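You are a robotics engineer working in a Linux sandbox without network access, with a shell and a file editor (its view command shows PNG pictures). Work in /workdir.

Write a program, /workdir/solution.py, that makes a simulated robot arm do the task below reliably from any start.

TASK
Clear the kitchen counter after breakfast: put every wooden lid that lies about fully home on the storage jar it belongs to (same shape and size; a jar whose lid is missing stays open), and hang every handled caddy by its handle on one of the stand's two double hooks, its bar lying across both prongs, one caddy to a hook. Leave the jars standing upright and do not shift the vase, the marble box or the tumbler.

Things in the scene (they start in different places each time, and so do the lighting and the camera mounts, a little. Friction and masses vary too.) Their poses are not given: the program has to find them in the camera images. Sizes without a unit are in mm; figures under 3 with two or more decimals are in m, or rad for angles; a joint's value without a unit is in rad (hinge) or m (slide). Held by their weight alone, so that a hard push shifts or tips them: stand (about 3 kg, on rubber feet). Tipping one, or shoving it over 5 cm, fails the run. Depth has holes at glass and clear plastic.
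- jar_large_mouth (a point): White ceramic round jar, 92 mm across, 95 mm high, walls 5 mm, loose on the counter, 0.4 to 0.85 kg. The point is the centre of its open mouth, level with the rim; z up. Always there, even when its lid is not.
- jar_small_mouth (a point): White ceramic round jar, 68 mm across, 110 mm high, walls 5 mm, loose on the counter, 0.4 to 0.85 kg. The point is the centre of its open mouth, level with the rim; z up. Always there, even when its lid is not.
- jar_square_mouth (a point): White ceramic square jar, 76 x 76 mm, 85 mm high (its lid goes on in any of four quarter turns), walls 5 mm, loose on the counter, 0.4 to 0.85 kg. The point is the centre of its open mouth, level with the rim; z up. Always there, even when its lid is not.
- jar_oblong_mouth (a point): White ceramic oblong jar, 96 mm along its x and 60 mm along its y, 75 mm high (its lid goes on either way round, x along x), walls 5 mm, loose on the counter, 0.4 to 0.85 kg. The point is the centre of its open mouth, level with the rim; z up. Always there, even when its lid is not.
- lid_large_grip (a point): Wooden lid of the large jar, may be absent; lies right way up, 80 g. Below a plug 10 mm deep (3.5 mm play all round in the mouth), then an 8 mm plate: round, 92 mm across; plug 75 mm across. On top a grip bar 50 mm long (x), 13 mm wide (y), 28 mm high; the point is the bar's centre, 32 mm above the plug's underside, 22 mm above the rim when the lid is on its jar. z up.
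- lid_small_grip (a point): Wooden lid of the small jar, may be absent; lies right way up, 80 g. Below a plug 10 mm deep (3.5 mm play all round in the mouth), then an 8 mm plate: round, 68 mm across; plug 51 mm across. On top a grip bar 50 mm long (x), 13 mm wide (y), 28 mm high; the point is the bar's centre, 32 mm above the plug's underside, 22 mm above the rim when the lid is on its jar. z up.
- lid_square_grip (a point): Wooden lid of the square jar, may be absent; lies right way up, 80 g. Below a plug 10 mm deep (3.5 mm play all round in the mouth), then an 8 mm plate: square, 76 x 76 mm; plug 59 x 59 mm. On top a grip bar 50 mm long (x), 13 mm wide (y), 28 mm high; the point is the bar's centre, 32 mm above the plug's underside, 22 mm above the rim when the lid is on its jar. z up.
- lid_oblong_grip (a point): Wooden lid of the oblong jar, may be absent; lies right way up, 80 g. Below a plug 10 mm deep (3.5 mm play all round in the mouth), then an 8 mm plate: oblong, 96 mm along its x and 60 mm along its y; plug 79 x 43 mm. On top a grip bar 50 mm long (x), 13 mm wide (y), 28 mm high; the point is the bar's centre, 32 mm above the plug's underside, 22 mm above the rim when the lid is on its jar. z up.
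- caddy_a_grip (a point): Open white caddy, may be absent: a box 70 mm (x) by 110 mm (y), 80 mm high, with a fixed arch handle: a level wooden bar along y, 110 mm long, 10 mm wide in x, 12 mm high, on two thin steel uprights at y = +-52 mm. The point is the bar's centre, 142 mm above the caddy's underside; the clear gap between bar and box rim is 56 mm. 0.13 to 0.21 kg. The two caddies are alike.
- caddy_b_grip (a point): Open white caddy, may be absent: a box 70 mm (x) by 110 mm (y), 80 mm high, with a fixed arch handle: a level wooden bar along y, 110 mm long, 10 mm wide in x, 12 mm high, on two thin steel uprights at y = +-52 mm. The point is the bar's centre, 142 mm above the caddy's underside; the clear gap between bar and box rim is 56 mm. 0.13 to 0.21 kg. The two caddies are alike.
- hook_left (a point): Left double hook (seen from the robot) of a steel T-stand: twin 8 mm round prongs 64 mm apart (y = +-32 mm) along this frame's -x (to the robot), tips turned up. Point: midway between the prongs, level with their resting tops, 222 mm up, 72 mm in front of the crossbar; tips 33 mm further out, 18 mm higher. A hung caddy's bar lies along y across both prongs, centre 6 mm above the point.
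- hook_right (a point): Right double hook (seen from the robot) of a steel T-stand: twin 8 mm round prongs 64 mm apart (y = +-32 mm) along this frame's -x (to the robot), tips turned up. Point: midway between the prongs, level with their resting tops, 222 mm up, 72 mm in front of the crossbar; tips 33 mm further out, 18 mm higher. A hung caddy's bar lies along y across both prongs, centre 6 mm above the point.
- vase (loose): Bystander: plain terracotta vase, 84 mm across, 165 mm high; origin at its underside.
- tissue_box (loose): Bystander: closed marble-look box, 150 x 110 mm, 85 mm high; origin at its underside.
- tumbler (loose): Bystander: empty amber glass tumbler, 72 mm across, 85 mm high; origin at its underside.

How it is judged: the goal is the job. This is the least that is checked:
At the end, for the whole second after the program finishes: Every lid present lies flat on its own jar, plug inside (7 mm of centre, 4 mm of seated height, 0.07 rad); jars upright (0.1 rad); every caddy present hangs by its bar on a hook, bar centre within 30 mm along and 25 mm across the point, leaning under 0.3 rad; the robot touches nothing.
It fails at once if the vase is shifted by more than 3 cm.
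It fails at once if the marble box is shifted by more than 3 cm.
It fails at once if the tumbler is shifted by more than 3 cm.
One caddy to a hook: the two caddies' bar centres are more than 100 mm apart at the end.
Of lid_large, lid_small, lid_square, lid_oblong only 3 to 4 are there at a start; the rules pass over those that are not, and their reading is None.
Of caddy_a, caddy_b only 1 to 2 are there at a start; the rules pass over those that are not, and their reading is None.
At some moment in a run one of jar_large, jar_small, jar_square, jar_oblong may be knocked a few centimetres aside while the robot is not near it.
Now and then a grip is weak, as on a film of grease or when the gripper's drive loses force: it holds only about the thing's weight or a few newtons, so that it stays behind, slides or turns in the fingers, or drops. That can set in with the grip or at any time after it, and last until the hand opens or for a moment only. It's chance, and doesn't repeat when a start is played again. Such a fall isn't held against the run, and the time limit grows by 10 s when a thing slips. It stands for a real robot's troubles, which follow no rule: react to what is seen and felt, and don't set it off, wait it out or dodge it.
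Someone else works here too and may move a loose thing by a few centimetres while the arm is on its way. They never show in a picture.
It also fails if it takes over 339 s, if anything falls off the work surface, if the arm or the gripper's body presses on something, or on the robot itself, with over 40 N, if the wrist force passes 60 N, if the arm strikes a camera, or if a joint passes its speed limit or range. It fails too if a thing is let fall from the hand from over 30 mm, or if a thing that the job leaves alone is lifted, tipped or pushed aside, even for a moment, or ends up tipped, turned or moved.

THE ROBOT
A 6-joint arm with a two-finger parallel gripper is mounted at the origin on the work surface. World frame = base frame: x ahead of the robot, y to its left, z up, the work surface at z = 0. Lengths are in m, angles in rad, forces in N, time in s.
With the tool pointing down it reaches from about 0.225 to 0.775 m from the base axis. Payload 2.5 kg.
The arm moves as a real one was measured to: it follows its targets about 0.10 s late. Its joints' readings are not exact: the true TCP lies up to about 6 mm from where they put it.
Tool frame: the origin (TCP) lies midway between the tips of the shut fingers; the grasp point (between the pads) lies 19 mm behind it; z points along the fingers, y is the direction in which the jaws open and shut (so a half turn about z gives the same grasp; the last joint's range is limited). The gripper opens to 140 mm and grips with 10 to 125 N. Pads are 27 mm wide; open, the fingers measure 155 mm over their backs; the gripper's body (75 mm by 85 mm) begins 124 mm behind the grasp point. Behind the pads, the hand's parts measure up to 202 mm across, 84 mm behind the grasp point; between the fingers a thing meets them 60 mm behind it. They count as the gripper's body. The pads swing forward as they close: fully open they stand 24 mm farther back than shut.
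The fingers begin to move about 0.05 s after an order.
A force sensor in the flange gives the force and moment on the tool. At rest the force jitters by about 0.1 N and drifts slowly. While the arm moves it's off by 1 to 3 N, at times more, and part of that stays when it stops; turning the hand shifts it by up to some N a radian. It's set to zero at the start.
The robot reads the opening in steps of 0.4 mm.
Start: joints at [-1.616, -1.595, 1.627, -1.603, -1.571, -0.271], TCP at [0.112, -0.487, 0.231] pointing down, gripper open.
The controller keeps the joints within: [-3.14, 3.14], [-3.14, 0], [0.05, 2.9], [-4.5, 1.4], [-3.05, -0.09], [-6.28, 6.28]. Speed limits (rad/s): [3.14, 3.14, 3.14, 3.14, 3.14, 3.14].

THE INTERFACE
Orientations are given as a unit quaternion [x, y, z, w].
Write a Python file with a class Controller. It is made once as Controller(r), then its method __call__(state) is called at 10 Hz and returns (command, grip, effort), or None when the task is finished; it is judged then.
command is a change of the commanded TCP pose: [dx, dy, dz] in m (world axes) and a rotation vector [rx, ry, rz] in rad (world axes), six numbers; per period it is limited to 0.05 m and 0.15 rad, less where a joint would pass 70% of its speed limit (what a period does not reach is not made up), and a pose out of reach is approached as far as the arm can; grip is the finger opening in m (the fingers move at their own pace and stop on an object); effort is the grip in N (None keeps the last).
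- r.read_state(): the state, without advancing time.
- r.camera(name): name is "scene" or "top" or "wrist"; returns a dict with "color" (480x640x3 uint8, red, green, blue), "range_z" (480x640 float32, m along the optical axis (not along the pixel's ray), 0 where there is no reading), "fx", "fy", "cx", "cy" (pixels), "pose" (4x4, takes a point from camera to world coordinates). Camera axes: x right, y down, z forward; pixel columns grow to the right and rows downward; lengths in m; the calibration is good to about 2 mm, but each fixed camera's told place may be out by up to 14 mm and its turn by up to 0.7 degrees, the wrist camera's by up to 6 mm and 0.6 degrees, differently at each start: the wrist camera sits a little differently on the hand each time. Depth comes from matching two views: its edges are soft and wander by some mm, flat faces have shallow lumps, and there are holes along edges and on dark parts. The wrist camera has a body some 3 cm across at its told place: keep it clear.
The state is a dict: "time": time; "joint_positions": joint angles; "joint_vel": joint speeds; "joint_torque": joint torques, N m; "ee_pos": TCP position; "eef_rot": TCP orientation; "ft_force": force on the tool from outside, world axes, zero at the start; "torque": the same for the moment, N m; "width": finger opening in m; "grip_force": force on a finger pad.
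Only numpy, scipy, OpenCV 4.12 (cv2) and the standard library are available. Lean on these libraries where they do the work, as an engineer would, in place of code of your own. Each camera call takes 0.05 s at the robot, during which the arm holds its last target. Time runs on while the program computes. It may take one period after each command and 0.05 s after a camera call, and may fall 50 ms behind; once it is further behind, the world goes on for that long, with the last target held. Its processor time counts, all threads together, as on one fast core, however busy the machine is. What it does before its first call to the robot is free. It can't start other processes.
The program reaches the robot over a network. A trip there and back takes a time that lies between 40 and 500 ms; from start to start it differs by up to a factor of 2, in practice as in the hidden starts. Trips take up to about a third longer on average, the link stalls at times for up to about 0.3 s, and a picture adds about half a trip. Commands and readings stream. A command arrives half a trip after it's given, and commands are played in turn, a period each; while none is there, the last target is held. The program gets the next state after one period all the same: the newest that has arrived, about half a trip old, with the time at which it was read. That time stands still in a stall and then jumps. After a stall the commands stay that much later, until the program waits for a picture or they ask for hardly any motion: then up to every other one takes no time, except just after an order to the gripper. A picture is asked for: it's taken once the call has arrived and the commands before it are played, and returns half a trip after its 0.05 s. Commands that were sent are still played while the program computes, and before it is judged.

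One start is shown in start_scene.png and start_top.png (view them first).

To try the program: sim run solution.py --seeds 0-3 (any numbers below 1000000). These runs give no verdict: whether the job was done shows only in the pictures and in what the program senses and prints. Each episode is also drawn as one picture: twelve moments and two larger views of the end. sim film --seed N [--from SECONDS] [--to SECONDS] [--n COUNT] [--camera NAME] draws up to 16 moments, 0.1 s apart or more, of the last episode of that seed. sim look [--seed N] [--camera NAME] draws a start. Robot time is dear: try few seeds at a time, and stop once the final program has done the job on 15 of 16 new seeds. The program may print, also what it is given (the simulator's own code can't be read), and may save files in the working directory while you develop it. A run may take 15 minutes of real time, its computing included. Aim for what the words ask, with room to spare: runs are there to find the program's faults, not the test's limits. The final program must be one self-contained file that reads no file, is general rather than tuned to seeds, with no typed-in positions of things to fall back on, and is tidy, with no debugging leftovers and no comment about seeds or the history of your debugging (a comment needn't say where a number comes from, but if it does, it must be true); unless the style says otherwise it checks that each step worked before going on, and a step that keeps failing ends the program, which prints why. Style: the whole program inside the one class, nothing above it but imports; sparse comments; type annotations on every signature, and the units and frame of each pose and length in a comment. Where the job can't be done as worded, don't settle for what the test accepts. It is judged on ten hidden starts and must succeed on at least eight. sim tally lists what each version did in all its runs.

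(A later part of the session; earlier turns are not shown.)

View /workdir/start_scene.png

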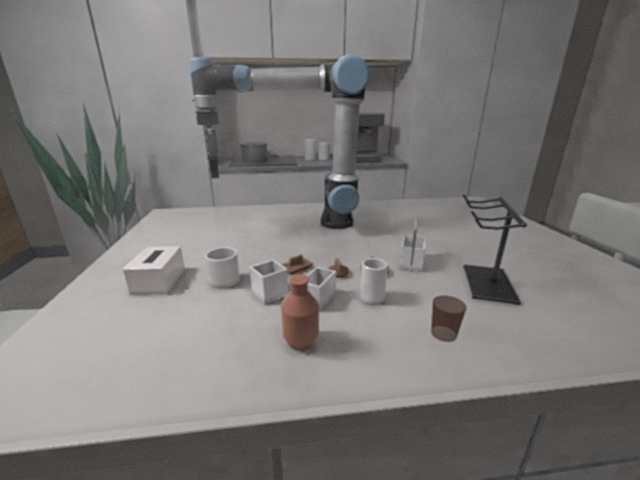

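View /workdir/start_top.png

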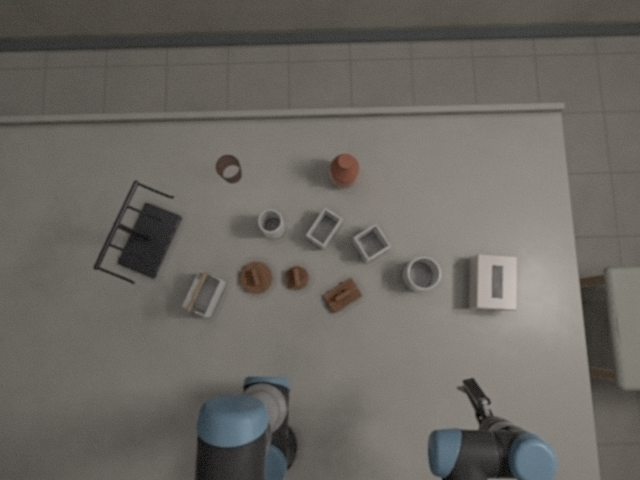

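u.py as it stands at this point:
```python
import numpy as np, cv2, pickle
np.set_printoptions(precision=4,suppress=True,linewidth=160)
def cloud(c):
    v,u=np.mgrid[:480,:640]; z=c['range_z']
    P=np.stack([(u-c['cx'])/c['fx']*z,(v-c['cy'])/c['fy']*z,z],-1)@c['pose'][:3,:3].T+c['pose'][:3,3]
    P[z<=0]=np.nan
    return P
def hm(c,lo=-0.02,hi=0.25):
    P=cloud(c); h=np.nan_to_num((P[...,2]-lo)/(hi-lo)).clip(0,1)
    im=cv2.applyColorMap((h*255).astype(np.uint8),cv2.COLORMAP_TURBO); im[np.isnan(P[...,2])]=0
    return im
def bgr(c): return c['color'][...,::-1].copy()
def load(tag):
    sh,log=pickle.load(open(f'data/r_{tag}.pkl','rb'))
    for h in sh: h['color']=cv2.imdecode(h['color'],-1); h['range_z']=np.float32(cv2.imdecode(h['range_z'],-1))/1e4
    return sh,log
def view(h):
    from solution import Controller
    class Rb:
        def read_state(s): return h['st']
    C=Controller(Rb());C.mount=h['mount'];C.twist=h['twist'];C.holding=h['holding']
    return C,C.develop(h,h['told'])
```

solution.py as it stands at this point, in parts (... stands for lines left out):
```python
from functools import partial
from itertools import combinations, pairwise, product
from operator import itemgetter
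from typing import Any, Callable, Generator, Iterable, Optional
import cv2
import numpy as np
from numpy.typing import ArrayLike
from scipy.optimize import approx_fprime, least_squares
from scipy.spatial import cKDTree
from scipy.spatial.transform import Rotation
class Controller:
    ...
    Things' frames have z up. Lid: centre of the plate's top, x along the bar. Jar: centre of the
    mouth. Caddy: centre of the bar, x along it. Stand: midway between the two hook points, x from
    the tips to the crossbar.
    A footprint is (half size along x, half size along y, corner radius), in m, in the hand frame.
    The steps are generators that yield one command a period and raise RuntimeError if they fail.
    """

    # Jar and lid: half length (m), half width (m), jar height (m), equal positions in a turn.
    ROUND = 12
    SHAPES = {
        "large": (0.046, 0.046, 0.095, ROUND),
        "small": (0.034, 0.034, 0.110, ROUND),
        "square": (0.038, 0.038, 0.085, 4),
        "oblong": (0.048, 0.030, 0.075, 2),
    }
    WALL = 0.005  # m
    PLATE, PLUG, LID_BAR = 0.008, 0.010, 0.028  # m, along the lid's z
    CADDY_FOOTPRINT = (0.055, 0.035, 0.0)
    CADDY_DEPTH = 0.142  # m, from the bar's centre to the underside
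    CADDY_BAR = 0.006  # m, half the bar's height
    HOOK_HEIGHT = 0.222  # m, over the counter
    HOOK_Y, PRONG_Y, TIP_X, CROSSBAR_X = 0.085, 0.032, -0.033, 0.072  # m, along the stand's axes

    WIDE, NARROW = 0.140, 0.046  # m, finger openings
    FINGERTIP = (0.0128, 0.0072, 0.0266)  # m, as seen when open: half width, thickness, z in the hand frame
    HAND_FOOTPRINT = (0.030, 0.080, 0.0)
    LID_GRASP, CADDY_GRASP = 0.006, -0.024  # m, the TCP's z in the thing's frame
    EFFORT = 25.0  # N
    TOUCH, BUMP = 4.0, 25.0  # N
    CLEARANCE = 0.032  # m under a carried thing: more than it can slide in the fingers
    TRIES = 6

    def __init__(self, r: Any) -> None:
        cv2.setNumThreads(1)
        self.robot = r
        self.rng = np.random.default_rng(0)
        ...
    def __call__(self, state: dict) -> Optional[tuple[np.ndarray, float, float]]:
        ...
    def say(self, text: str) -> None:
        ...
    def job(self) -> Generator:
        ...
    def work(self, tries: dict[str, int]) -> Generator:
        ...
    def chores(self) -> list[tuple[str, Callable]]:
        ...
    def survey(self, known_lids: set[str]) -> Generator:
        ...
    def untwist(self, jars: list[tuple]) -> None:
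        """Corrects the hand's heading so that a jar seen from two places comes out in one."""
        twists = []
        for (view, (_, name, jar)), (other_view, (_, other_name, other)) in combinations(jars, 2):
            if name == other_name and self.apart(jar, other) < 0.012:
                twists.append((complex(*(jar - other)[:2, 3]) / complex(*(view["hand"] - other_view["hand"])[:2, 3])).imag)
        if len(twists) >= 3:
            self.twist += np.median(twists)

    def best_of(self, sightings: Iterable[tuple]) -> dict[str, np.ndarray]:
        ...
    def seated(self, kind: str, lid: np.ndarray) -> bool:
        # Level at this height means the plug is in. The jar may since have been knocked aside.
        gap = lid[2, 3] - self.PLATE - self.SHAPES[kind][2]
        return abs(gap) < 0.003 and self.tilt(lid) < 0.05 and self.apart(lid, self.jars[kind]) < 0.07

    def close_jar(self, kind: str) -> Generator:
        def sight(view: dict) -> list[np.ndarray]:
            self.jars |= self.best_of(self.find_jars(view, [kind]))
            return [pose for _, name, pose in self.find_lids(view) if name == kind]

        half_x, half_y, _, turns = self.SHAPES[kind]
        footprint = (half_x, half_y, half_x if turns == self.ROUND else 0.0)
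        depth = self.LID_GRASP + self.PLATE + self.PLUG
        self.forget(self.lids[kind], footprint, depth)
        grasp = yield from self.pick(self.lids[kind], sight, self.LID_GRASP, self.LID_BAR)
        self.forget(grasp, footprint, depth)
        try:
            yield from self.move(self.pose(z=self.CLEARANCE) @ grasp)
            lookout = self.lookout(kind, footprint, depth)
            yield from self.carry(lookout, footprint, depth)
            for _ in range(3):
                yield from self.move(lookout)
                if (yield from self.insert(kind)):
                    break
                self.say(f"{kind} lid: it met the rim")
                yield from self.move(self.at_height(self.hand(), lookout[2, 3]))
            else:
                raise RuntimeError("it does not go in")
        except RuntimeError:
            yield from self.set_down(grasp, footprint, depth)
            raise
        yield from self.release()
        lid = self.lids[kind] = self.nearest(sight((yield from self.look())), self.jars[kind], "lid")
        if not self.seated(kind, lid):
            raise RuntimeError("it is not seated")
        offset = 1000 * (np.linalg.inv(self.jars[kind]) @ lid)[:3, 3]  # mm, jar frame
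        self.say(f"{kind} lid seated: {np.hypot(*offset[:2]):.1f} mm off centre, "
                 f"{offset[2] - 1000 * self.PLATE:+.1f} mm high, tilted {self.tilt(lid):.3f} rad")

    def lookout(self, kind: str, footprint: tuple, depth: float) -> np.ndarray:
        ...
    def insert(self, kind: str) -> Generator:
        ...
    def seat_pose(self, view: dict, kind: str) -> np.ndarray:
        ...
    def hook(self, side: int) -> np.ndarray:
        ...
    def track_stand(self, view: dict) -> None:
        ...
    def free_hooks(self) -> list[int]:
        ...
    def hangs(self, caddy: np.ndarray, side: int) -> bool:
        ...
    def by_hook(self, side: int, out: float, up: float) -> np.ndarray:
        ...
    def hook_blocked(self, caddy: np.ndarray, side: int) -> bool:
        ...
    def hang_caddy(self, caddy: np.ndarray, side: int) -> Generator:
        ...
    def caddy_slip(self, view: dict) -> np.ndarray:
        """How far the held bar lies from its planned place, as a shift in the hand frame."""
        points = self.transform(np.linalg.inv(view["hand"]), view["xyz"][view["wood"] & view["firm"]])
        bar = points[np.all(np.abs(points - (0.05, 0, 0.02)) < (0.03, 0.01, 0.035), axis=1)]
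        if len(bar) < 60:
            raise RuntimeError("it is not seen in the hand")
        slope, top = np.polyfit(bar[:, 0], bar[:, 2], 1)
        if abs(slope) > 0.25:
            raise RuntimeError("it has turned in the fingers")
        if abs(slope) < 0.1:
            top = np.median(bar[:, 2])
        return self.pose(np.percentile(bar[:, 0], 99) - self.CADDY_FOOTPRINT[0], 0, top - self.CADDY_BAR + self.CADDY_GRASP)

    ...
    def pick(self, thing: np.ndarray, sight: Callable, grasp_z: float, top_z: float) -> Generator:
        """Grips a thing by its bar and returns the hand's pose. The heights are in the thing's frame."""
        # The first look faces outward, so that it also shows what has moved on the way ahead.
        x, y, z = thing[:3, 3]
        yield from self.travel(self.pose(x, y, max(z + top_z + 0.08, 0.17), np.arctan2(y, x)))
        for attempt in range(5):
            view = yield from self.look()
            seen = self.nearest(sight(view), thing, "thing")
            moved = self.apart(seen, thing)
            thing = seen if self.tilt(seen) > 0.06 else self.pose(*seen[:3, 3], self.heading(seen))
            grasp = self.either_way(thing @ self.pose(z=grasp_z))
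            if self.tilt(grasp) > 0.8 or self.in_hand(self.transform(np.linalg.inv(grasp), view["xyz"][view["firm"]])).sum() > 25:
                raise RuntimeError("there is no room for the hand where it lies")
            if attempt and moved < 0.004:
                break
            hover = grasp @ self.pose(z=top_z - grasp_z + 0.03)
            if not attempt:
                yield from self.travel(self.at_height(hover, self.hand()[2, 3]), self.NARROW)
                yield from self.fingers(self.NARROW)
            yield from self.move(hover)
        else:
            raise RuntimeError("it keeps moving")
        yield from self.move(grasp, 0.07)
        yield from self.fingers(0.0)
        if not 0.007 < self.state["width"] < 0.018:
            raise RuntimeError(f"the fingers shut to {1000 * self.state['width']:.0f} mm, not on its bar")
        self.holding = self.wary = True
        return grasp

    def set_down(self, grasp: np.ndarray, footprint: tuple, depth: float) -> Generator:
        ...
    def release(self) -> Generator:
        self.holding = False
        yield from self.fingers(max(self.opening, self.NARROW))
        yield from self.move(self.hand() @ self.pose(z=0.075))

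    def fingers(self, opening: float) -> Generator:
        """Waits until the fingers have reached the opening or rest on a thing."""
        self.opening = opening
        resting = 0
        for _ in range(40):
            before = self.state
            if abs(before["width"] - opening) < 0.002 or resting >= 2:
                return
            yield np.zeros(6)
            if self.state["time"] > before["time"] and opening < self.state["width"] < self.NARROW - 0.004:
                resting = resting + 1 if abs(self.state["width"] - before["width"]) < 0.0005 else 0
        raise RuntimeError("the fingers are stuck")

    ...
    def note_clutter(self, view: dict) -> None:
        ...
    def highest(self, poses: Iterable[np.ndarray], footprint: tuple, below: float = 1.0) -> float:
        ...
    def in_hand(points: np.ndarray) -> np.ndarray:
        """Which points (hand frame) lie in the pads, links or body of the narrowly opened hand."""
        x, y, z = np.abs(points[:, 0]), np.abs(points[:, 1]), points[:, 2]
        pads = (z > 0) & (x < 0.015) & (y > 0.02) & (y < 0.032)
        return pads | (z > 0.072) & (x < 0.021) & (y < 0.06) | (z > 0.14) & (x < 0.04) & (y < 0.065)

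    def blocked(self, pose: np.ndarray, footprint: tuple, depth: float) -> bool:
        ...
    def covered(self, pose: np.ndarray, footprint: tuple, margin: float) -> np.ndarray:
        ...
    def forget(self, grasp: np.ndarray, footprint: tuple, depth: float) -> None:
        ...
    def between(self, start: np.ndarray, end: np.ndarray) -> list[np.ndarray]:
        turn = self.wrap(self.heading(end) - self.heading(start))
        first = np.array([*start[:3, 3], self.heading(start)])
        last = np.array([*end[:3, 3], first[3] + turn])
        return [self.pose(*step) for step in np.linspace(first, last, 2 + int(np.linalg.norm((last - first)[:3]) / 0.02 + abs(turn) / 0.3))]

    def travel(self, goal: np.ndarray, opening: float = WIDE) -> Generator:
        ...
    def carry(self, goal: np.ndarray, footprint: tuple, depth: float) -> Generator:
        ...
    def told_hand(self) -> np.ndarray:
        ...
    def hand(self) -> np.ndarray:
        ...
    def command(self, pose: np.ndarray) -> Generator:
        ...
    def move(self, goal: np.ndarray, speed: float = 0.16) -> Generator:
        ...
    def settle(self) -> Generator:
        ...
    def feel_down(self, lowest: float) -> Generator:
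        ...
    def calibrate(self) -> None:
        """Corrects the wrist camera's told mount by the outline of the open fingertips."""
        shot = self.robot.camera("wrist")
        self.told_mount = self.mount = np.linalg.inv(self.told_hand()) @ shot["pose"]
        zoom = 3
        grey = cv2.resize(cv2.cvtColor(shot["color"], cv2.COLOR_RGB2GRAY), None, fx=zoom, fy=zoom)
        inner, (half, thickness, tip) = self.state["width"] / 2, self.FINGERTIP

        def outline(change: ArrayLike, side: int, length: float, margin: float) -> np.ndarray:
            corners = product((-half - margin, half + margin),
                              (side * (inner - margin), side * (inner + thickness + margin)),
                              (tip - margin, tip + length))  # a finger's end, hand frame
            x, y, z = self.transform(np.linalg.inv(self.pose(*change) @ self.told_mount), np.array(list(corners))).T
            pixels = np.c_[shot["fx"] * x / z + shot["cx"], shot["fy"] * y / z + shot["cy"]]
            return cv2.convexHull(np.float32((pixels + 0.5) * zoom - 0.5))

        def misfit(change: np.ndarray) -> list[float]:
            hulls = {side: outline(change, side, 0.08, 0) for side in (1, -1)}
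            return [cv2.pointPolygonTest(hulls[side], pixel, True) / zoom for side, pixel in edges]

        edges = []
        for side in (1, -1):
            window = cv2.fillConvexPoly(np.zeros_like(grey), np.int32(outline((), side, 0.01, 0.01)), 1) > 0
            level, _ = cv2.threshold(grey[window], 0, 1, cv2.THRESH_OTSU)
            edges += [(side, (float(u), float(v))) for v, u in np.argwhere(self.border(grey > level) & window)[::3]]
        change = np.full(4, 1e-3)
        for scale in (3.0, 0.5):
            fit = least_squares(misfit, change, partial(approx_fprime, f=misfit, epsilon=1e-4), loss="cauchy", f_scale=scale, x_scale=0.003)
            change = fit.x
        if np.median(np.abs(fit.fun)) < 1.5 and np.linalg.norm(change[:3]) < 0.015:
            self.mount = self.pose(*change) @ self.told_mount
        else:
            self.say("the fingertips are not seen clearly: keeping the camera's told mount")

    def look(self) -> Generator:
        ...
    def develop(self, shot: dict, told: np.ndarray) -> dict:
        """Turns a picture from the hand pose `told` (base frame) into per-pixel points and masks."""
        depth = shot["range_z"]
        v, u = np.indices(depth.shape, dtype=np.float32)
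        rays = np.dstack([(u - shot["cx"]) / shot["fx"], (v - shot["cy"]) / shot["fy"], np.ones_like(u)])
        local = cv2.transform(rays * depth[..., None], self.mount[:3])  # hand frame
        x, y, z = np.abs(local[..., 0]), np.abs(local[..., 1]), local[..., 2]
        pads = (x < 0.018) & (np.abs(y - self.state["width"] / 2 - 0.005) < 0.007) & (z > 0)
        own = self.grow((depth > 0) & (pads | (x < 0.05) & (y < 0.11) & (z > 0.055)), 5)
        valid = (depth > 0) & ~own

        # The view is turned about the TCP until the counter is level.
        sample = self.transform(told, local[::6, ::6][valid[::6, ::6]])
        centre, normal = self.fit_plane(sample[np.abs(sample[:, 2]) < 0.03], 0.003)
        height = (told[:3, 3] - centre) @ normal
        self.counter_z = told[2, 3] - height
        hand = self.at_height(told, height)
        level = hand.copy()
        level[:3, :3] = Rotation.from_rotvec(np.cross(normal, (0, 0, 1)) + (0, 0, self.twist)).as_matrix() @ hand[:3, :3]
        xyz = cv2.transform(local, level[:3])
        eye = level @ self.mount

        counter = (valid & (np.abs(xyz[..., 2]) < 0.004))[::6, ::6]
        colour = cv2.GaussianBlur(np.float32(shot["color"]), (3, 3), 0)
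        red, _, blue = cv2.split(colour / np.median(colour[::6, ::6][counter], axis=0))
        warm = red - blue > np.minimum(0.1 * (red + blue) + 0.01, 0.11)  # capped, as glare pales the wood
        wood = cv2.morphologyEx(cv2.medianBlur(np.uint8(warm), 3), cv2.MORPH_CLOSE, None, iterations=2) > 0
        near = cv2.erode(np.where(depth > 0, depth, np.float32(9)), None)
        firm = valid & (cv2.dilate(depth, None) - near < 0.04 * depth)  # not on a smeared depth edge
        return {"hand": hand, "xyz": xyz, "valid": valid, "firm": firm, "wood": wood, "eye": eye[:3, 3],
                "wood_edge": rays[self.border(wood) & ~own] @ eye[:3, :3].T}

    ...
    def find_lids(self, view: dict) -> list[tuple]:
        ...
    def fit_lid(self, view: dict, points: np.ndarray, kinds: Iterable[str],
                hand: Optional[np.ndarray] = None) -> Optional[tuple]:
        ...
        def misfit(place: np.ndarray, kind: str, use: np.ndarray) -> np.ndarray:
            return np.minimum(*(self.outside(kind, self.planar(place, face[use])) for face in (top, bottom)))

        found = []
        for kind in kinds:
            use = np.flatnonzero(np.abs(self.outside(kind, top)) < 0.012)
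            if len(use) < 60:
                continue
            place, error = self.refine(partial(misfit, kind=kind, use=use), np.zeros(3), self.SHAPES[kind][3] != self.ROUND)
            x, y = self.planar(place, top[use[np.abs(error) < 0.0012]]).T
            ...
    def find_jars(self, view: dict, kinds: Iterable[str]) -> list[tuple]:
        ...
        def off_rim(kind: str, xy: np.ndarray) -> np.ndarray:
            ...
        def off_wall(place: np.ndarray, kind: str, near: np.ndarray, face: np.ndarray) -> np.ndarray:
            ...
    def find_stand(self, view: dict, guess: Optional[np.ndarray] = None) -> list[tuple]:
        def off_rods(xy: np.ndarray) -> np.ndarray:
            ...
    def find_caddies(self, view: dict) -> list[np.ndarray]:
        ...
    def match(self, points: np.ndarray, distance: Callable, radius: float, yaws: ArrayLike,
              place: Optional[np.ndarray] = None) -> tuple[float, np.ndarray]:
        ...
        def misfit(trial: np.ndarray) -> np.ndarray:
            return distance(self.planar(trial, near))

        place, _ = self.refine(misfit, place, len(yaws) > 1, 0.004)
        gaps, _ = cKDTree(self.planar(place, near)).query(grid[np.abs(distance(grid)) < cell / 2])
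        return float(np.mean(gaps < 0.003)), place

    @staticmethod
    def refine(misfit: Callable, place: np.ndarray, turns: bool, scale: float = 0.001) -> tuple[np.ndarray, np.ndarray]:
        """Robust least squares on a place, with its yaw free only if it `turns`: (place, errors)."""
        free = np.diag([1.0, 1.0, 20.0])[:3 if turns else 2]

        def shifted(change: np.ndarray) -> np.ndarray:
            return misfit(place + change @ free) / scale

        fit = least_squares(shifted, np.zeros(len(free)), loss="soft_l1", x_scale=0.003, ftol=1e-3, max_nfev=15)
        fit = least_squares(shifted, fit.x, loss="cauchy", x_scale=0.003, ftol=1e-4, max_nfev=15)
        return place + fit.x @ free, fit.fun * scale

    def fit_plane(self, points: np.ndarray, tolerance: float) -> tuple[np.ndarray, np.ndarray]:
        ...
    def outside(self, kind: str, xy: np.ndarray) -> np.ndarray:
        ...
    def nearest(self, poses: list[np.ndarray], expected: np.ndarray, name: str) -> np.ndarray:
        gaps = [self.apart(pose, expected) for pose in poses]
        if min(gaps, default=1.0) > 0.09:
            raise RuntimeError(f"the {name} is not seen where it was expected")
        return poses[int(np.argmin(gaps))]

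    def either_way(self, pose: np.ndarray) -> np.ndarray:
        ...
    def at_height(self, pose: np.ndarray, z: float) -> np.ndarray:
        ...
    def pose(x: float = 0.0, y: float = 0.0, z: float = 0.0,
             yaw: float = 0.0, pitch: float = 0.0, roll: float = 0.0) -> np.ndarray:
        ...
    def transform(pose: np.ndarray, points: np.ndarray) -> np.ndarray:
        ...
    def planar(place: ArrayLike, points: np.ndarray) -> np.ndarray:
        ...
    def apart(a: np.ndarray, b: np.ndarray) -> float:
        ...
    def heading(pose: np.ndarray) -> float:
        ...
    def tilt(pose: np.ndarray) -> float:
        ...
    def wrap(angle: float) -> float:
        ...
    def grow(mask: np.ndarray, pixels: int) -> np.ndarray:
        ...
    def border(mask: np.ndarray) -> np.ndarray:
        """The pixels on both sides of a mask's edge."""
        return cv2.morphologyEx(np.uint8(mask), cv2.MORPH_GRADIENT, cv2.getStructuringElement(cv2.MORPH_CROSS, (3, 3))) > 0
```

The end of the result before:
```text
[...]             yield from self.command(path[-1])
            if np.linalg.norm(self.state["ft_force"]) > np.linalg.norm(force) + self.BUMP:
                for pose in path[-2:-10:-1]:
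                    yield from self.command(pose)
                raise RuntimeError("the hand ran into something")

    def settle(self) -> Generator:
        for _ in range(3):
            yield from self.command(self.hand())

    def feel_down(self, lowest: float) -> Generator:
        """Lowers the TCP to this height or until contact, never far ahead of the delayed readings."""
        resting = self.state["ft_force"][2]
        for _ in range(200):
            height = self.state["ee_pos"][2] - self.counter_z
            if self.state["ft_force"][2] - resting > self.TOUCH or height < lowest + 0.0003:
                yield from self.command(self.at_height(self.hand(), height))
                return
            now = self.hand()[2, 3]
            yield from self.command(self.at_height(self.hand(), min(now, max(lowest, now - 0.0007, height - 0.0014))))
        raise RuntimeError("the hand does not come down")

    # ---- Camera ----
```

```bash
cd /workdir; python3 - <<'E'
s=open('solution.py').read()
def rep(a,b,n=1):
    global s
    assert s.count(a)==n,(a,s.count(a))
    s=s.replace(a,b)
rep("""        yield from self.travel(self.pose(x, y, max(z + top_z + 0.08, 0.17), np.arctan2(y, x)))
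""","""        yield from self.travel(self.pose(x, y, max(z + top_z + 0.10, 0.22), np.arctan2(y, x)) @ self.pose(0.04))
""")
rep("""            if self.tilt(grasp) > 0.8 or self.in_hand(self.transform(np.linalg.inv(grasp), view["xyz"][view["firm"]])).sum() > 25:
""","""            in_the_way = self.in_hand(self.transform(np.linalg.inv(grasp), view["xyz"][view["firm"]]))
            if self.tilt(grasp) > 0.8 or in_the_way.sum() > 25:
""")
rep("""            self.jars |= self.best_of(self.find_jars(view, [kind]))
""","""            for _, _, jar in self.find_jars(view, [kind]):
                if self.apart(jar, self.jars[kind]) < self.STRAY:
                    self.jars[kind] = jar
""")
rep("min(gaps, default=1.0) > 0.09","min(gaps, default=np.inf) > self.STRAY")
rep("    TRIES = 6","    STRAY = 0.09  # m that a thing may have moved since it was last seen\n    TRIES = 6")
rep("""                twists.append((complex(*(jar - other)[:2, 3]) / complex(*(view["hand"] - other_view["hand"])[:2, 3])).imag)
""","""                baseline = complex(*(view["hand"] - other_view["hand"])[:2, 3])
                twists.append((complex(*(jar - other)[:2, 3]) / baseline).imag)
""")
rep("""        return self.pose(np.percentile(bar[:, 0], 99) - self.CADDY_FOOTPRINT[0], 0,""","""        end = np.percentile(bar[:, 0], 99) + 0.002  # the very end is lost in the smeared depth edge
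        return self.pose(end - self.CADDY_FOOTPRINT[0], 0,""")
rep("""        return [self.pose(*step) for step in np.linspace(first, last, 2 + int(np.linalg.norm((last - first)[:3]) / 0.02 + abs(turn) / 0.3))]
""","""        count = 2 + int(np.linalg.norm((last - first)[:3]) / 0.02 + abs(turn) / 0.3)
        return [self.pose(*step) for step in np.linspace(first, last, count)]
""")
rep("""        change = np.full(4, 1e-3)
""","""        change = np.full(4, 1e-3)  # x, y, z, yaw, hand frame
        slopes = partial(approx_fprime, f=misfit, epsilon=1e-4)
""")
rep("change, partial(approx_fprime, f=misfit, epsilon=1e-4), loss","change, slopes, loss")
rep("""        level[:3, :3] = Rotation.from_rotvec(np.cross(normal, (0, 0, 1)) + (0, 0, self.twist)).as_matrix() @ hand[:3, :3]
""","""        turn = Rotation.from_rotvec(np.cross(normal, (0, 0, 1)) + (0, 0, self.twist))
        level[:3, :3] = turn.as_matrix() @ hand[:3, :3]
""")
rep("""            place, error = self.refine(partial(misfit, kind=kind, use=use), np.zeros(3), self.SHAPES[kind][3] != self.ROUND)
""","""            angular = self.SHAPES[kind][3] != self.ROUND
            place, error = self.refine(partial(misfit, kind=kind, use=use), np.zeros(3), angular)
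""")
rep("turns: bool, scale: float = 0.001) -> tuple","turns: bool,\n               scale: float = 0.001) -> tuple")
rep("""    # Jar and lid: half length (m), half width (m), jar height (m), equal positions in a turn.
    ROUND = 12
""","""    ROUND = 12  # headings tried for a round lid
    # Jar and lid: half size along x and y (m), jar height (m), fitting headings in a full turn.
""")
rep("m under a carried thing: more than it can slide in the fingers","m under a carried thing: as far as it can slide in the fingers")
open('solution.py','w').write(s)
E
awk 'length>120{print FILENAME":"FNR": "length}' solution.py; sed -n '560,800p' solution.py
cat > a9.py <<'E'
from u import *
import glob
for f in sorted(glob.glob('data/r_*')):
    sh,log=load(f[7:13]);S={}
    for i,h in enumerate(sh):
        if h['holding']:continue
        C,v=view(h)
        for t,L in (('J',C.find_jars(v,C.SHAPES)),('L',C.find_lids(v))):
            for s,k,p in L:
                l=S.setdefault(t+k,[])
                for e in l:
                    if np.linalg.norm(e[0]-p[:3,3])<.015: e[1].append(s);break
                else: l.append((p[:3,3],[s]))
    print(f)
    for k in sorted(S): print(' ',k,[(str((p*1000).astype(int)),len(s),round(float(max(s)),2)) for p,s in S[k]])
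E
OMP_NUM_THREADS=1 python3 a9.py
```

```text
solution.py:735: 124
solution.py:884: 123

    # ---- Camera ----

    def calibrate(self) -> None:
        """Corrects the wrist camera's told mount by the outline of the open fingertips."""
        shot = self.robot.camera("wrist")
        self.told_mount = self.mount = np.linalg.inv(self.told_hand()) @ shot["pose"]
        zoom = 3
        grey = cv2.resize(cv2.cvtColor(shot["color"], cv2.COLOR_RGB2GRAY), None, fx=zoom, fy=zoom)
        inner, (half, thickness, tip) = self.state["width"] / 2, self.FINGERTIP

        def outline(change: ArrayLike, side: int, length: float, margin: float) -> np.ndarray:
            corners = product((-half - margin, half + margin),
                              (side * (inner - margin), side * (inner + thickness + margin)),
                              (tip - margin, tip + length))  # a finger's end, hand frame
            x, y, z = self.transform(np.linalg.inv(self.pose(*change) @ self.told_mount), np.array(list(corners))).T
            pixels = np.c_[shot["fx"] * x / z + shot["cx"], shot["fy"] * y / z + shot["cy"]]
            return cv2.convexHull(np.float32((pixels + 0.5) * zoom - 0.5))

        def misfit(change: np.ndarray) -> list[float]:
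            hulls = {side: outline(change, side, 0.08, 0) for side in (1, -1)}
            return [cv2.pointPolygonTest(hulls[side], pixel, True) / zoom for side, pixel in edges]

        edges = []
        for side in (1, -1):
            window = cv2.fillConvexPoly(np.zeros_like(grey), np.int32(outline((), side, 0.01, 0.01)), 1) > 0
            level, _ = cv2.threshold(grey[window], 0, 1, cv2.THRESH_OTSU)
            edges += [(side, (float(u), float(v))) for v, u in np.argwhere(self.border(grey > level) & window)[::3]]
        change = np.full(4, 1e-3)  # x, y, z, yaw, hand frame
        slopes = partial(approx_fprime, f=misfit, epsilon=1e-4)
        for scale in (3.0, 0.5):
            fit = least_squares(misfit, change, slopes, loss="cauchy", f_scale=scale, x_scale=0.003)
            change = fit.x
        if np.median(np.abs(fit.fun)) < 1.5 and np.linalg.norm(change[:3]) < 0.015:
            self.mount = self.pose(*change) @ self.told_mount
        else:
            self.say("the fingertips are not seen clearly: keeping the camera's told mount")

    def look(self) -> Generator:
        yield from self.settle()
        shot = self.robot.camera("wrist")
        told = shot["pose"] @ np.linalg.inv(self.told_mount)
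        if np.abs(told - self.target).max() > 0.005:  # the arm cut a command short
            self.target = told
        view = self.develop(shot, told)
        if not self.holding:
            self.note_clutter(view)
        yield from self.command(self.hand())
        return view

    def develop(self, shot: dict, told: np.ndarray) -> dict:
        """Turns a picture from the hand pose `told` (base frame) into per-pixel points and masks."""
        depth = shot["range_z"]
        v, u = np.indices(depth.shape, dtype=np.float32)
        rays = np.dstack([(u - shot["cx"]) / shot["fx"], (v - shot["cy"]) / shot["fy"], np.ones_like(u)])
        local = cv2.transform(rays * depth[..., None], self.mount[:3])  # hand frame
        x, y, z = np.abs(local[..., 0]), np.abs(local[..., 1]), local[..., 2]
        pads = (x < 0.018) & (np.abs(y - self.state["width"] / 2 - 0.005) < 0.007) & (z > 0)
        own = self.grow((depth > 0) & (pads | (x < 0.05) & (y < 0.11) & (z > 0.055)), 5)
        valid = (depth > 0) & ~own

        # The view is turned about the TCP until the counter is level.
        sample = self.transform(told, local[::6, ::6][valid[::6, ::6]])
        centre, normal = self.fit_plane(sample[np.abs(sample[:, 2]) < 0.03], 0.003)
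        height = (told[:3, 3] - centre) @ normal
        self.counter_z = told[2, 3] - height
        hand = self.at_height(told, height)
        level = hand.copy()
        turn = Rotation.from_rotvec(np.cross(normal, (0, 0, 1)) + (0, 0, self.twist))
        level[:3, :3] = turn.as_matrix() @ hand[:3, :3]
        xyz = cv2.transform(local, level[:3])
        eye = level @ self.mount

        counter = (valid & (np.abs(xyz[..., 2]) < 0.004))[::6, ::6]
        colour = cv2.GaussianBlur(np.float32(shot["color"]), (3, 3), 0)
        red, _, blue = cv2.split(colour / np.median(colour[::6, ::6][counter], axis=0))
        warm = red - blue > np.minimum(0.1 * (red + blue) + 0.01, 0.11)  # capped, as glare pales the wood
        wood = cv2.morphologyEx(cv2.medianBlur(np.uint8(warm), 3), cv2.MORPH_CLOSE, None, iterations=2) > 0
        near = cv2.erode(np.where(depth > 0, depth, np.float32(9)), None)
        firm = valid & (cv2.dilate(depth, None) - near < 0.04 * depth)  # not on a smeared depth edge
        return {"hand": hand, "xyz": xyz, "valid": valid, "firm": firm, "wood": wood, "eye": eye[:3, 3],
                "wood_edge": rays[self.border(wood) & ~own] @ eye[:3, :3].T}

    # ---- Finding things ----
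    # A sighting is (score, name, pose); the score is the share of the thing's outline that is seen.

    def find_lids(self, view: dict) -> list[tuple]:
        points = view["xyz"][view["wood"] & view["firm"]][::2]
        found = []
        while len(points) > 100:
            offset = points - points[points[:, 2].argmax()]
            near = np.linalg.norm(offset, axis=1) < 0.065
            used = near & (offset[:, 2] > -0.008)
            sighting = self.fit_lid(view, points[near], self.SHAPES)
            if sighting and sighting[0] > 0.33:
                found.append(sighting)
                local = self.transform(np.linalg.inv(sighting[2]), points)
                used |= (self.outside(sighting[1], local[:, :2]) < 0.004) & (local[:, 2] > -0.012)
            points = points[~used]
        return found

    def fit_lid(self, view: dict, points: np.ndarray, kinds: Iterable[str],
                hand: Optional[np.ndarray] = None) -> Optional[tuple]:
        """Fits a lid to wooden points: plate and bar by depth, outline by colour. `hand` holds it, if given."""
        if len(points) < 100:
            return None
        centre, normal = self.fit_plane(points, 0.002)
        if hand is None:
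            bar = points[np.abs((points - centre) @ normal - self.LID_BAR + 0.001) < 0.005]
            if len(bar) < 20:
                return None
            bar = bar[np.linalg.norm(bar - bar[bar[:, 2].argmax()], axis=1) < 0.055]
            middle = bar.mean(axis=0)
            along = np.linalg.svd(bar - middle, full_matrices=False)[2][0]
        else:
            middle, along = hand[:3, 3], hand[:3, 0]
        plate = self.pose(*(middle - (middle - centre) @ normal * normal))
        across = np.cross(normal, along) / np.linalg.norm(np.cross(normal, along))
        plate[:3, :3] = np.c_[np.cross(across, normal), across, normal]

        # Where the rays along the wood's edge cross the plate's top and bottom, plate frame.
        eye, rays = self.transform(np.linalg.inv(plate), view["eye"]), view["wood_edge"] @ plate[:3, :3]
        top, bottom = (eye[:2] + rays[:, :2] * (z - eye[2]) / rays[:, 2:] for z in (0, -self.PLATE))

        def misfit(place: np.ndarray, kind: str, use: np.ndarray) -> np.ndarray:
            return np.minimum(*(self.outside(kind, self.planar(place, face[use])) for face in (top, bottom)))

        found = []
        for kind in kinds:
            use = np.flatnonzero(np.abs(self.outside(kind, top)) < 0.012)
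            if len(use) < 60:
                continue
            angular = self.SHAPES[kind][3] != self.ROUND
            place, error = self.refine(partial(misfit, kind=kind, use=use), np.zeros(3), angular)
            x, y = self.planar(place, top[use[np.abs(error) < 0.0012]]).T
            sectors = np.histogram(np.arctan2(y, x), 48, (-np.pi, np.pi))[0]
            found.append((np.mean(sectors > 1), kind, plate @ self.pose(*place[:2], yaw=place[2])))
        return max(found, key=itemgetter(0), default=None)

    def find_jars(self, view: dict, kinds: Iterable[str]) -> list[tuple]:
        """Open jars, found by their rims and then fitted to the walls that face the camera."""
        points = view["xyz"][view["valid"] & ~view["wood"] & (view["xyz"][..., 2] > 0.05)]
        walls = view["xyz"][view["firm"] & ~view["wood"] & (view["xyz"][..., 2] > 0.025)]

        def off_rim(kind: str, xy: np.ndarray) -> np.ndarray:
            return self.outside(kind, xy) + self.WALL / 2

        def off_wall(place: np.ndarray, kind: str, near: np.ndarray, face: np.ndarray) -> np.ndarray:
            return off_rim(kind, self.planar(place, near)) - face * self.WALL / 2

        found = []
        for kind in kinds:
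            _, _, height, turns = self.SHAPES[kind]
            rim = points[np.abs(points[:, 2] - height + 0.005) < 0.010]
            yaws = [0.0] if turns == self.ROUND else np.arange(0, 2 * np.pi / turns, 0.1)
            score, place = self.match(rim, partial(off_rim, kind), 0.06, yaws)
            off = off_rim(kind, self.planar(place, rim))
            if score < 0.75 or np.sum(np.abs(off) < 0.005) < 0.75 * np.sum(off < 0.012):
                continue
            near = walls[(np.abs(off_rim(kind, self.planar(place, walls))) < 0.007) & (walls[:, 2] < height + 0.004)]
            closer = near + 0.001 * (view["eye"] - near)
            face = np.sign(off_rim(kind, self.planar(place, closer)) - off_rim(kind, self.planar(place, near)))
            face[near[:, 2] > height - 0.004] = 0  # 1: outer wall, -1: inner wall, 0: rim
            if len(near) > 100:
                place, _ = self.refine(partial(off_wall, kind=kind, near=near, face=face), place, len(yaws) > 1)
            found.append((score, kind, self.pose(*place[:2], height, place[2])))
        return found

    def find_stand(self, view: dict, guess: Optional[np.ndarray] = None) -> list[tuple]:
        def off_rods(xy: np.ndarray) -> np.ndarray:
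            x, y = xy[:, 0], np.abs(xy[:, 1])
            prong = np.hypot(x - x.clip(self.TIP_X, self.CROSSBAR_X), np.abs(y - self.HOOK_Y) - self.PRONG_Y)
            crossbar = np.hypot(x - self.CROSSBAR_X, (y - self.HOOK_Y - self.PRONG_Y).clip(0))
            return np.minimum(prong, crossbar)

        rods = view["xyz"][view["valid"] & ~view["wood"] & (np.abs(view["xyz"][..., 2] - self.HOOK_HEIGHT - 0.008) < 0.018)]
        start = None if guess is None else np.array([*guess[:2, 3], self.heading(guess)])
        score, place = self.match(rods, off_rods, 0.15, np.arange(0, 2 * np.pi, 0.07), start)
        if score < (0.6 if guess is None else 0.3):
            return []
        return [(score, "stand", self.pose(*place[:2], self.HOOK_HEIGHT, place[2]))]

    def find_caddies(self, view: dict) -> list[np.ndarray]:
        """Poses of the upright caddies whose whole bar is in view."""
        mask = view["wood"] & view["firm"] & (view["xyz"][..., 2] > 0.13)
        _, labels = cv2.connectedComponents(np.uint8(self.grow(mask, 3)))
        points, labels = view["xyz"][mask], labels[mask]
        found = []
        for label in np.flatnonzero(np.bincount(labels) > 60):
            bar = points[labels == label]
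            along = np.linalg.eigh(np.cov(bar[:, :2].T))[1][:, 1]
            yaw = np.arctan2(along[1], along[0])
            low, high = np.percentile(self.planar((0, 0, yaw), bar), (2, 98), axis=0)
            if 0.092 < high[0] - low[0] < 0.12 and high[1] - low[1] < 0.02:
                height = np.percentile(bar[:, 2], 70) - self.CADDY_BAR
                found.append(self.pose(yaw=yaw) @ self.pose(*(low + high) / 2, height))
        return found

    # ---- Fitting ----
    # A `place` is (x, y, yaw) of a thing's frame in the frame of the points.

    def match(self, points: np.ndarray, distance: Callable, radius: float, yaws: ArrayLike,
              place: Optional[np.ndarray] = None) -> tuple[float, np.ndarray]:
        """Finds, seen from above, the thin figure on which `distance` is zero: (share seen, place)."""
        if len(points) < 80:
            return 0.0, np.zeros(3)
        cell = 0.003
        ticks = cell * np.arange(-int(radius / cell), int(radius / cell) + 1)
        grid = np.stack(np.meshgrid(ticks, ticks), axis=-1).reshape(-1, 2)
        if place is None:
            corner = points[:, :2].min(axis=0) - radius
            cells = np.round((points[:, :2] - corner) / cell).astype(int)
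            image = np.zeros(cells.max(axis=0)[::-1] + len(ticks) // 2 + 2, np.float32)
            image[cells[:, 1], cells[:, 0]] = 1
            peaks = []
            for yaw in yaws:
                off = np.abs(distance(self.planar((0, 0, yaw), grid))).reshape(len(ticks), -1)
                on, beside = off < 0.0035, (off > 0.007) & (off < 0.014)
                template = np.float32(on / on.sum() - beside / beside.sum())
                _, peak, _, at = cv2.minMaxLoc(cv2.matchTemplate(image, template, cv2.TM_CCORR))
                peaks.append((peak, *(corner + cell * np.array(at) + ticks[-1]), yaw))
            place = np.array(max(peaks)[1:])
        near = points[np.abs(distance(self.planar(place, points))) < 0.012]
        if len(near) < 80:
            return 0.0, place

        def misfit(trial: np.ndarray) -> np.ndarray:
            return distance(self.planar(trial, near))

        place, _ = self.refine(misfit, place, len(yaws) > 1, 0.004)
        gaps, _ = cKDTree(self.planar(place, near)).query(grid[np.abs(distance(grid)) < cell / 2])
        return float(np.mean(gaps < 0.003)), place

    @staticmethod
    def refine(misfit: Callable, place: np.ndarray, turns: bool,
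               scale: float = 0.001) -> tuple[np.ndarray, np.ndarray]:
        """Robust least squares on a place, with its yaw free only if it `turns`: (place, errors)."""
        free = np.diag([1.0, 1.0, 20.0])[:3 if turns else 2]

        def shifted(change: np.ndarray) -> np.ndarray:
            return misfit(place + change @ free) / scale
data/r_006797.pkl
  Jlarge [('[ 622 -131   95]', 6, 1.0)]
  Joblong [('[ 550 -300   75]', 4, 1.0)]
  Jsmall [('[ 460 -401  110]', 3, 1.0), ('[ 528 -394  110]', 2, 1.0)]
  Jsquare [('[611  -3  85]', 6, 1.0)]
  Llarge [('[472  44  17]', 10, 1.0), ('[ 624 -136  103]', 9, 1.0)]
  Loblong [('[ 344 -318   17]', 5, 1.0), ('[ 550 -302   83]', 9, 1.0)]
  Lsmall [('[460 -75  18]', 14, 1.0), ('[ 529 -394  118]', 4, 1.0)]
  Lsquare [('[ 428 -196   17]', 12, 1.0), ('[614  -6  93]', 7, 1.0)]
data/r_475139.pkl
  Jlarge [('[ 480 -404   95]', 6, 1.0), ('[ 490 -345   95]', 12, 1.0)]
  Joblong [('[606   1  75]', 32, 1.0)]
  Jsmall [('[ 538 -275  110]', 20, 1.0)]
  Jsquare [('[ 619 -129   85]', 22, 1.0), ('[361 311  85]', 1, 0.75)]
  Llarge [('[ 428 -206   17]', 11, 1.0), ('[ 413 -233   17]', 14, 1.0), ('[ 489 -347  102]', 8, 1.0)]
  Lsmall [('[442 -85  20]', 30, 1.0), ('[ 542 -276  117]', 5, 1.0)]
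  Lsquare [('[ 356 -312   17]', 26, 1.0), ('[ 625 -132   92]', 5, 1.0)]
data/r_540087.pkl
  Jlarge [('[ 557 -303   95]', 15, 1.0)]
  Joblong [('[627  20  75]', 25, 1.0)]
  Jsmall [('[ 475 -405  110]', 11, 1.0)]
  Jsquare [('[ 605 -128   85]', 8, 1.0), ('[404 186  85]', 1, 0.76), ('[ 671 -167   85]', 8, 1.0)]
  Llarge [('[ 416 -194   18]', 27, 1.0), ('[ 558 -305  102]', 6, 1.0)]
  Loblong [('[461  41  17]', 32, 1.0), ('[629  18  82]', 8, 1.0), ('[ 718 -163   51]', 1, 0.33)]
  Lsmall [('[ 349 -300   17]', 16, 1.0), ('[ 474 -407  117]', 8, 1.0)]
  Lsquare [('[454 -85  17]', 17, 1.0), ('[451  34  18]', 1, 0.48), ('[495 -85  17]', 21, 1.0), ('[ 670 -167   92]', 4, 1.0)]
data/r_974626.pkl
  Jlarge [('[ 560 -289   95]', 12, 1.0)]
  Joblong [('[632  12  75]', 9, 1.0)]
  Jsmall [('[ 606 -144  110]', 12, 1.0)]
  Jsquare [('[ 481 -422   85]', 7, 1.0), ('[363 299  85]', 1, 0.75), ('[334 319  85]', 1, 0.76)]
  Llarge [('[475  45  18]', 19, 1.0), ('[ 560 -291  102]', 4, 1.0)]
  Loblong [('[449 -76  18]', 15, 1.0), ('[604  39  82]', 10, 1.0)]
  Lsmall [('[ 361 -315   17]', 14, 1.0), ('[ 609 -147  117]', 7, 0.98)]
  Lsquare [('[ 419 -208   17]', 15, 1.0), ('[ 480 -424   92]', 8, 1.0)]
```

```bash
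cd /workdir; python3 - <<'E'
s=open('solution.py').read()
def rep(a,b,n=1):
    global s
    assert s.count(a)==n,(a,s.count(a))
    s=s.replace(a,b)
rep("STRAY = 0.09","STRAY = 0.13")
rep("self.apart(lid, self.jars[kind]) < 0.07","self.apart(lid, self.jars[kind]) < self.STRAY")
rep("score < 0.75 or","score < 0.84 or")
rep("WIDE, NARROW = 0.140, 0.046  # m, finger openings","WIDE, NARROW, SNUG = 0.140, 0.046, 0.028  # m, finger openings: looking about, over a bar, around it")
rep("""        yield from self.move(grasp, 0.07)
""","""        self.opening = self.SNUG
        yield from self.move(grasp, 0.07)
""")
rep("""        yield from self.fingers(max(self.opening, self.NARROW))
        yield from self.move(self.hand() @ self.pose(z=0.075))
""","""        yield from self.fingers(max(self.opening, self.SNUG))
        yield from self.move(self.hand() @ self.pose(z=0.075))
        yield from self.fingers(max(self.opening, self.NARROW))
""")
rep("< self.NARROW - 0.004:","< self.SNUG - 0.003:")
rep("of the narrowly opened hand","of the snugly opened hand")
rep("(y > 0.02) & (y < 0.032)","(y > 0.013) & (y < 0.024)")
rep("(x < 0.021) & (y < 0.06) |","(x < 0.021) & (y < 0.025 + 0.25 * z) |")
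rep("""        self.forget(self.lids[kind], footprint, depth)
""","""        if self.apart(self.lids[kind], self.jars[kind]) > 0.25:  # too far to be seen from over the lid
            sight((yield from self.look_outward(self.jars[kind], -0.07)))
        self.forget(self.lids[kind], footprint, depth)
""")
rep("""        # The first look faces outward, so that it also shows what has moved on the way ahead.
        x, y, z = thing[:3, 3]
        yield from self.travel(self.pose(x, y, max(z + top_z + 0.10, 0.22), np.arctan2(y, x)) @ self.pose(0.04))
        for attempt in range(5):
            view = yield from self.look()
""","""        for attempt in range(5):
            view = yield from (self.look() if attempt else self.look_outward(thing, 0.04))
""")
rep("""    def develop(""",'''    def look_outward(self, thing: np.ndarray, beyond: float) -> Generator:
        """Views a thing and its surroundings, with the TCP this much (m) farther from the base than it."""
        x, y, z = thing[:3, 3]
        yield from self.travel(self.pose(x, y, max(z + 0.11, 0.22), np.arctan2(y, x)) @ self.pose(beyond))
        return (yield from self.look())

    def develop(''')
rep("""        rods = view["xyz"][view["valid"] & ~view["wood"] & (np.abs(view["xyz"][..., 2] - self.HOOK_HEIGHT - 0.008) < 0.018)]
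""","""        level = np.abs(view["xyz"][..., 2] - self.HOOK_HEIGHT - 0.008) < 0.018
        rods = view["xyz"][view["valid"] & ~view["wood"] & level]
""")
rep("""        return cv2.morphologyEx(np.uint8(mask), cv2.MORPH_GRADIENT, cv2.getStructuringElement(cv2.MORPH_CROSS, (3, 3))) > 0""","""        cross = cv2.getStructuringElement(cv2.MORPH_CROSS, (3, 3))
        return cv2.morphologyEx(np.uint8(mask), cv2.MORPH_GRADIENT, cross) > 0""")
open('solution.py','w').write(s)
E
awk 'length>120{print FILENAME":"FNR": "length}' solution.py; sim run solution.py --seeds 100-103
```

```text
seed 100: ran (87.79 s, 1.07 s of it while the program computed)
  peaks (forces smoothed over 0.04 s; joint_speed as a share of its limit): {'wrist_N': 10.94, 'joint_speed': 0.44}; upsets: ['jar_oblong knocked at 8.1 s']
  printed:
      11.1 s  seen: lids ['oblong', 'small', 'square'], caddies 1
      24.8 s  caddy hung: bar at [ 0.4 -1.4  6.4] mm from the hook point
      41.9 s  square lid seated: 1.3 mm off centre, -0.1 mm high, tilted 0.002 rad
      58.0 s  oblong lid seated: 1.3 mm off centre, +0.1 mm high, tilted 0.004 rad
      75.7 s  small lid seated: 1.5 mm off centre, -0.0 mm high, tilted 0.006 rad
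      86.4 s  seen: lids ['oblong', 'small', 'square'], caddies 1
      86.4 s  finished: every lid is seen seated and every caddy is seen hanging
seed 101: ran (105.69 s, 1.38 s of it while the program computed)
  peaks (forces smoothed over 0.04 s; joint_speed as a share of its limit): {'wrist_N': 13.1, 'joint_speed': 0.49}; upsets: ['jar_large knocked at 30.4 s']
  printed:
      11.7 s  seen: lids ['large', 'oblong', 'small', 'square'], caddies 1
      26.2 s  caddy hung: bar at [ 0.2 -0.5  5.4] mm from the hook point
      42.9 s  large lid seated: 1.0 mm off centre, -0.4 mm high, tilted 0.002 rad
      59.3 s  small lid seated: 1.3 mm off centre, -0.6 mm high, tilted 0.005 rad
      75.3 s  square lid seated: 1.3 mm off centre, -0.5 mm high, tilted 0.003 rad
      92.5 s  oblong lid seated: 1.0 mm off centre, -0.5 mm high, tilted 0.002 rad
     104.2 s  seen: lids ['large', 'oblong', 'small', 'square'], caddies 1
     104.2 s  finished: every lid is seen seated and every caddy is seen hanging
seed 102: ran (107.25 s, 1.54 s of it while the program computed)
  peaks (forces smoothed over 0.04 s; joint_speed as a share of its limit): {'wrist_N': 11.63, 'joint_speed': 0.44}; upsets: ['jar_square knocked at 10.8 s', 'lid_large was moved 26 mm at 30.0 s']
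  printed:
      11.2 s  seen: lids ['large', 'oblong', 'small', 'square'], caddies 1
      26.0 s  caddy hung: bar at [ 0.8 -1.6  4.7] mm from the hook point
      42.6 s  square lid seated: 0.7 mm off centre, -0.6 mm high, tilted 0.003 rad
      58.0 s  large lid seated: 1.1 mm off centre, -0.6 mm high, tilted 0.002 rad
      74.3 s  small lid seated: 1.4 mm off centre, -0.8 mm high, tilted 0.006 rad
      92.0 s  oblong lid seated: 1.5 mm off centre, -0.7 mm high, tilted 0.002 rad
     105.9 s  seen: lids ['large', 'oblong', 'small', 'square'], caddies 1
     105.9 s  finished: every lid is seen seated and every caddy is seen hanging
seed 103: ran (119.13 s, 1.39 s of it while the program computed)
  peaks (forces smoothed over 0.04 s; joint_speed as a share of its limit): {'wrist_N': 12.69, 'joint_speed': 0.46}; upsets: ['jar_square knocked at 23.4 s', 'lid_large was moved 18 mm at 29.5 s']
  printed:
      11.6 s  seen: lids ['large', 'small', 'square'], caddies 1
      26.8 s  caddy hung: bar at [-0.  -0.4  7.1] mm from the hook point
      43.4 s  small lid seated: 1.9 mm off centre, +0.3 mm high, tilted 0.003 rad
      61.5 s  square lid seated: 1.4 mm off centre, +0.2 mm high, tilted 0.003 rad
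      73.6 s  large lid: the grip has gone weak
      86.4 s  seen: lids ['large', 'small', 'square'], caddies 1
     106.6 s  large lid seated: 1.4 mm off centre, +0.4 mm high, tilted 0.002 rad
     117.7 s  seen: lids ['large', 'small', 'square'], caddies 1
     117.7 s  finished: every lid is seen seated and every caddy is seen hanging
seed 100 drawn, picture: /workdir/pics/film_34_100.png
seed 101 drawn, picture: /workdir/pics/film_34_101.png
seed 102 drawn, picture: /workdir/pics/film_34_102.png
seed 103 drawn, picture: /workdir/pics/film_34_103.png
4 run
```

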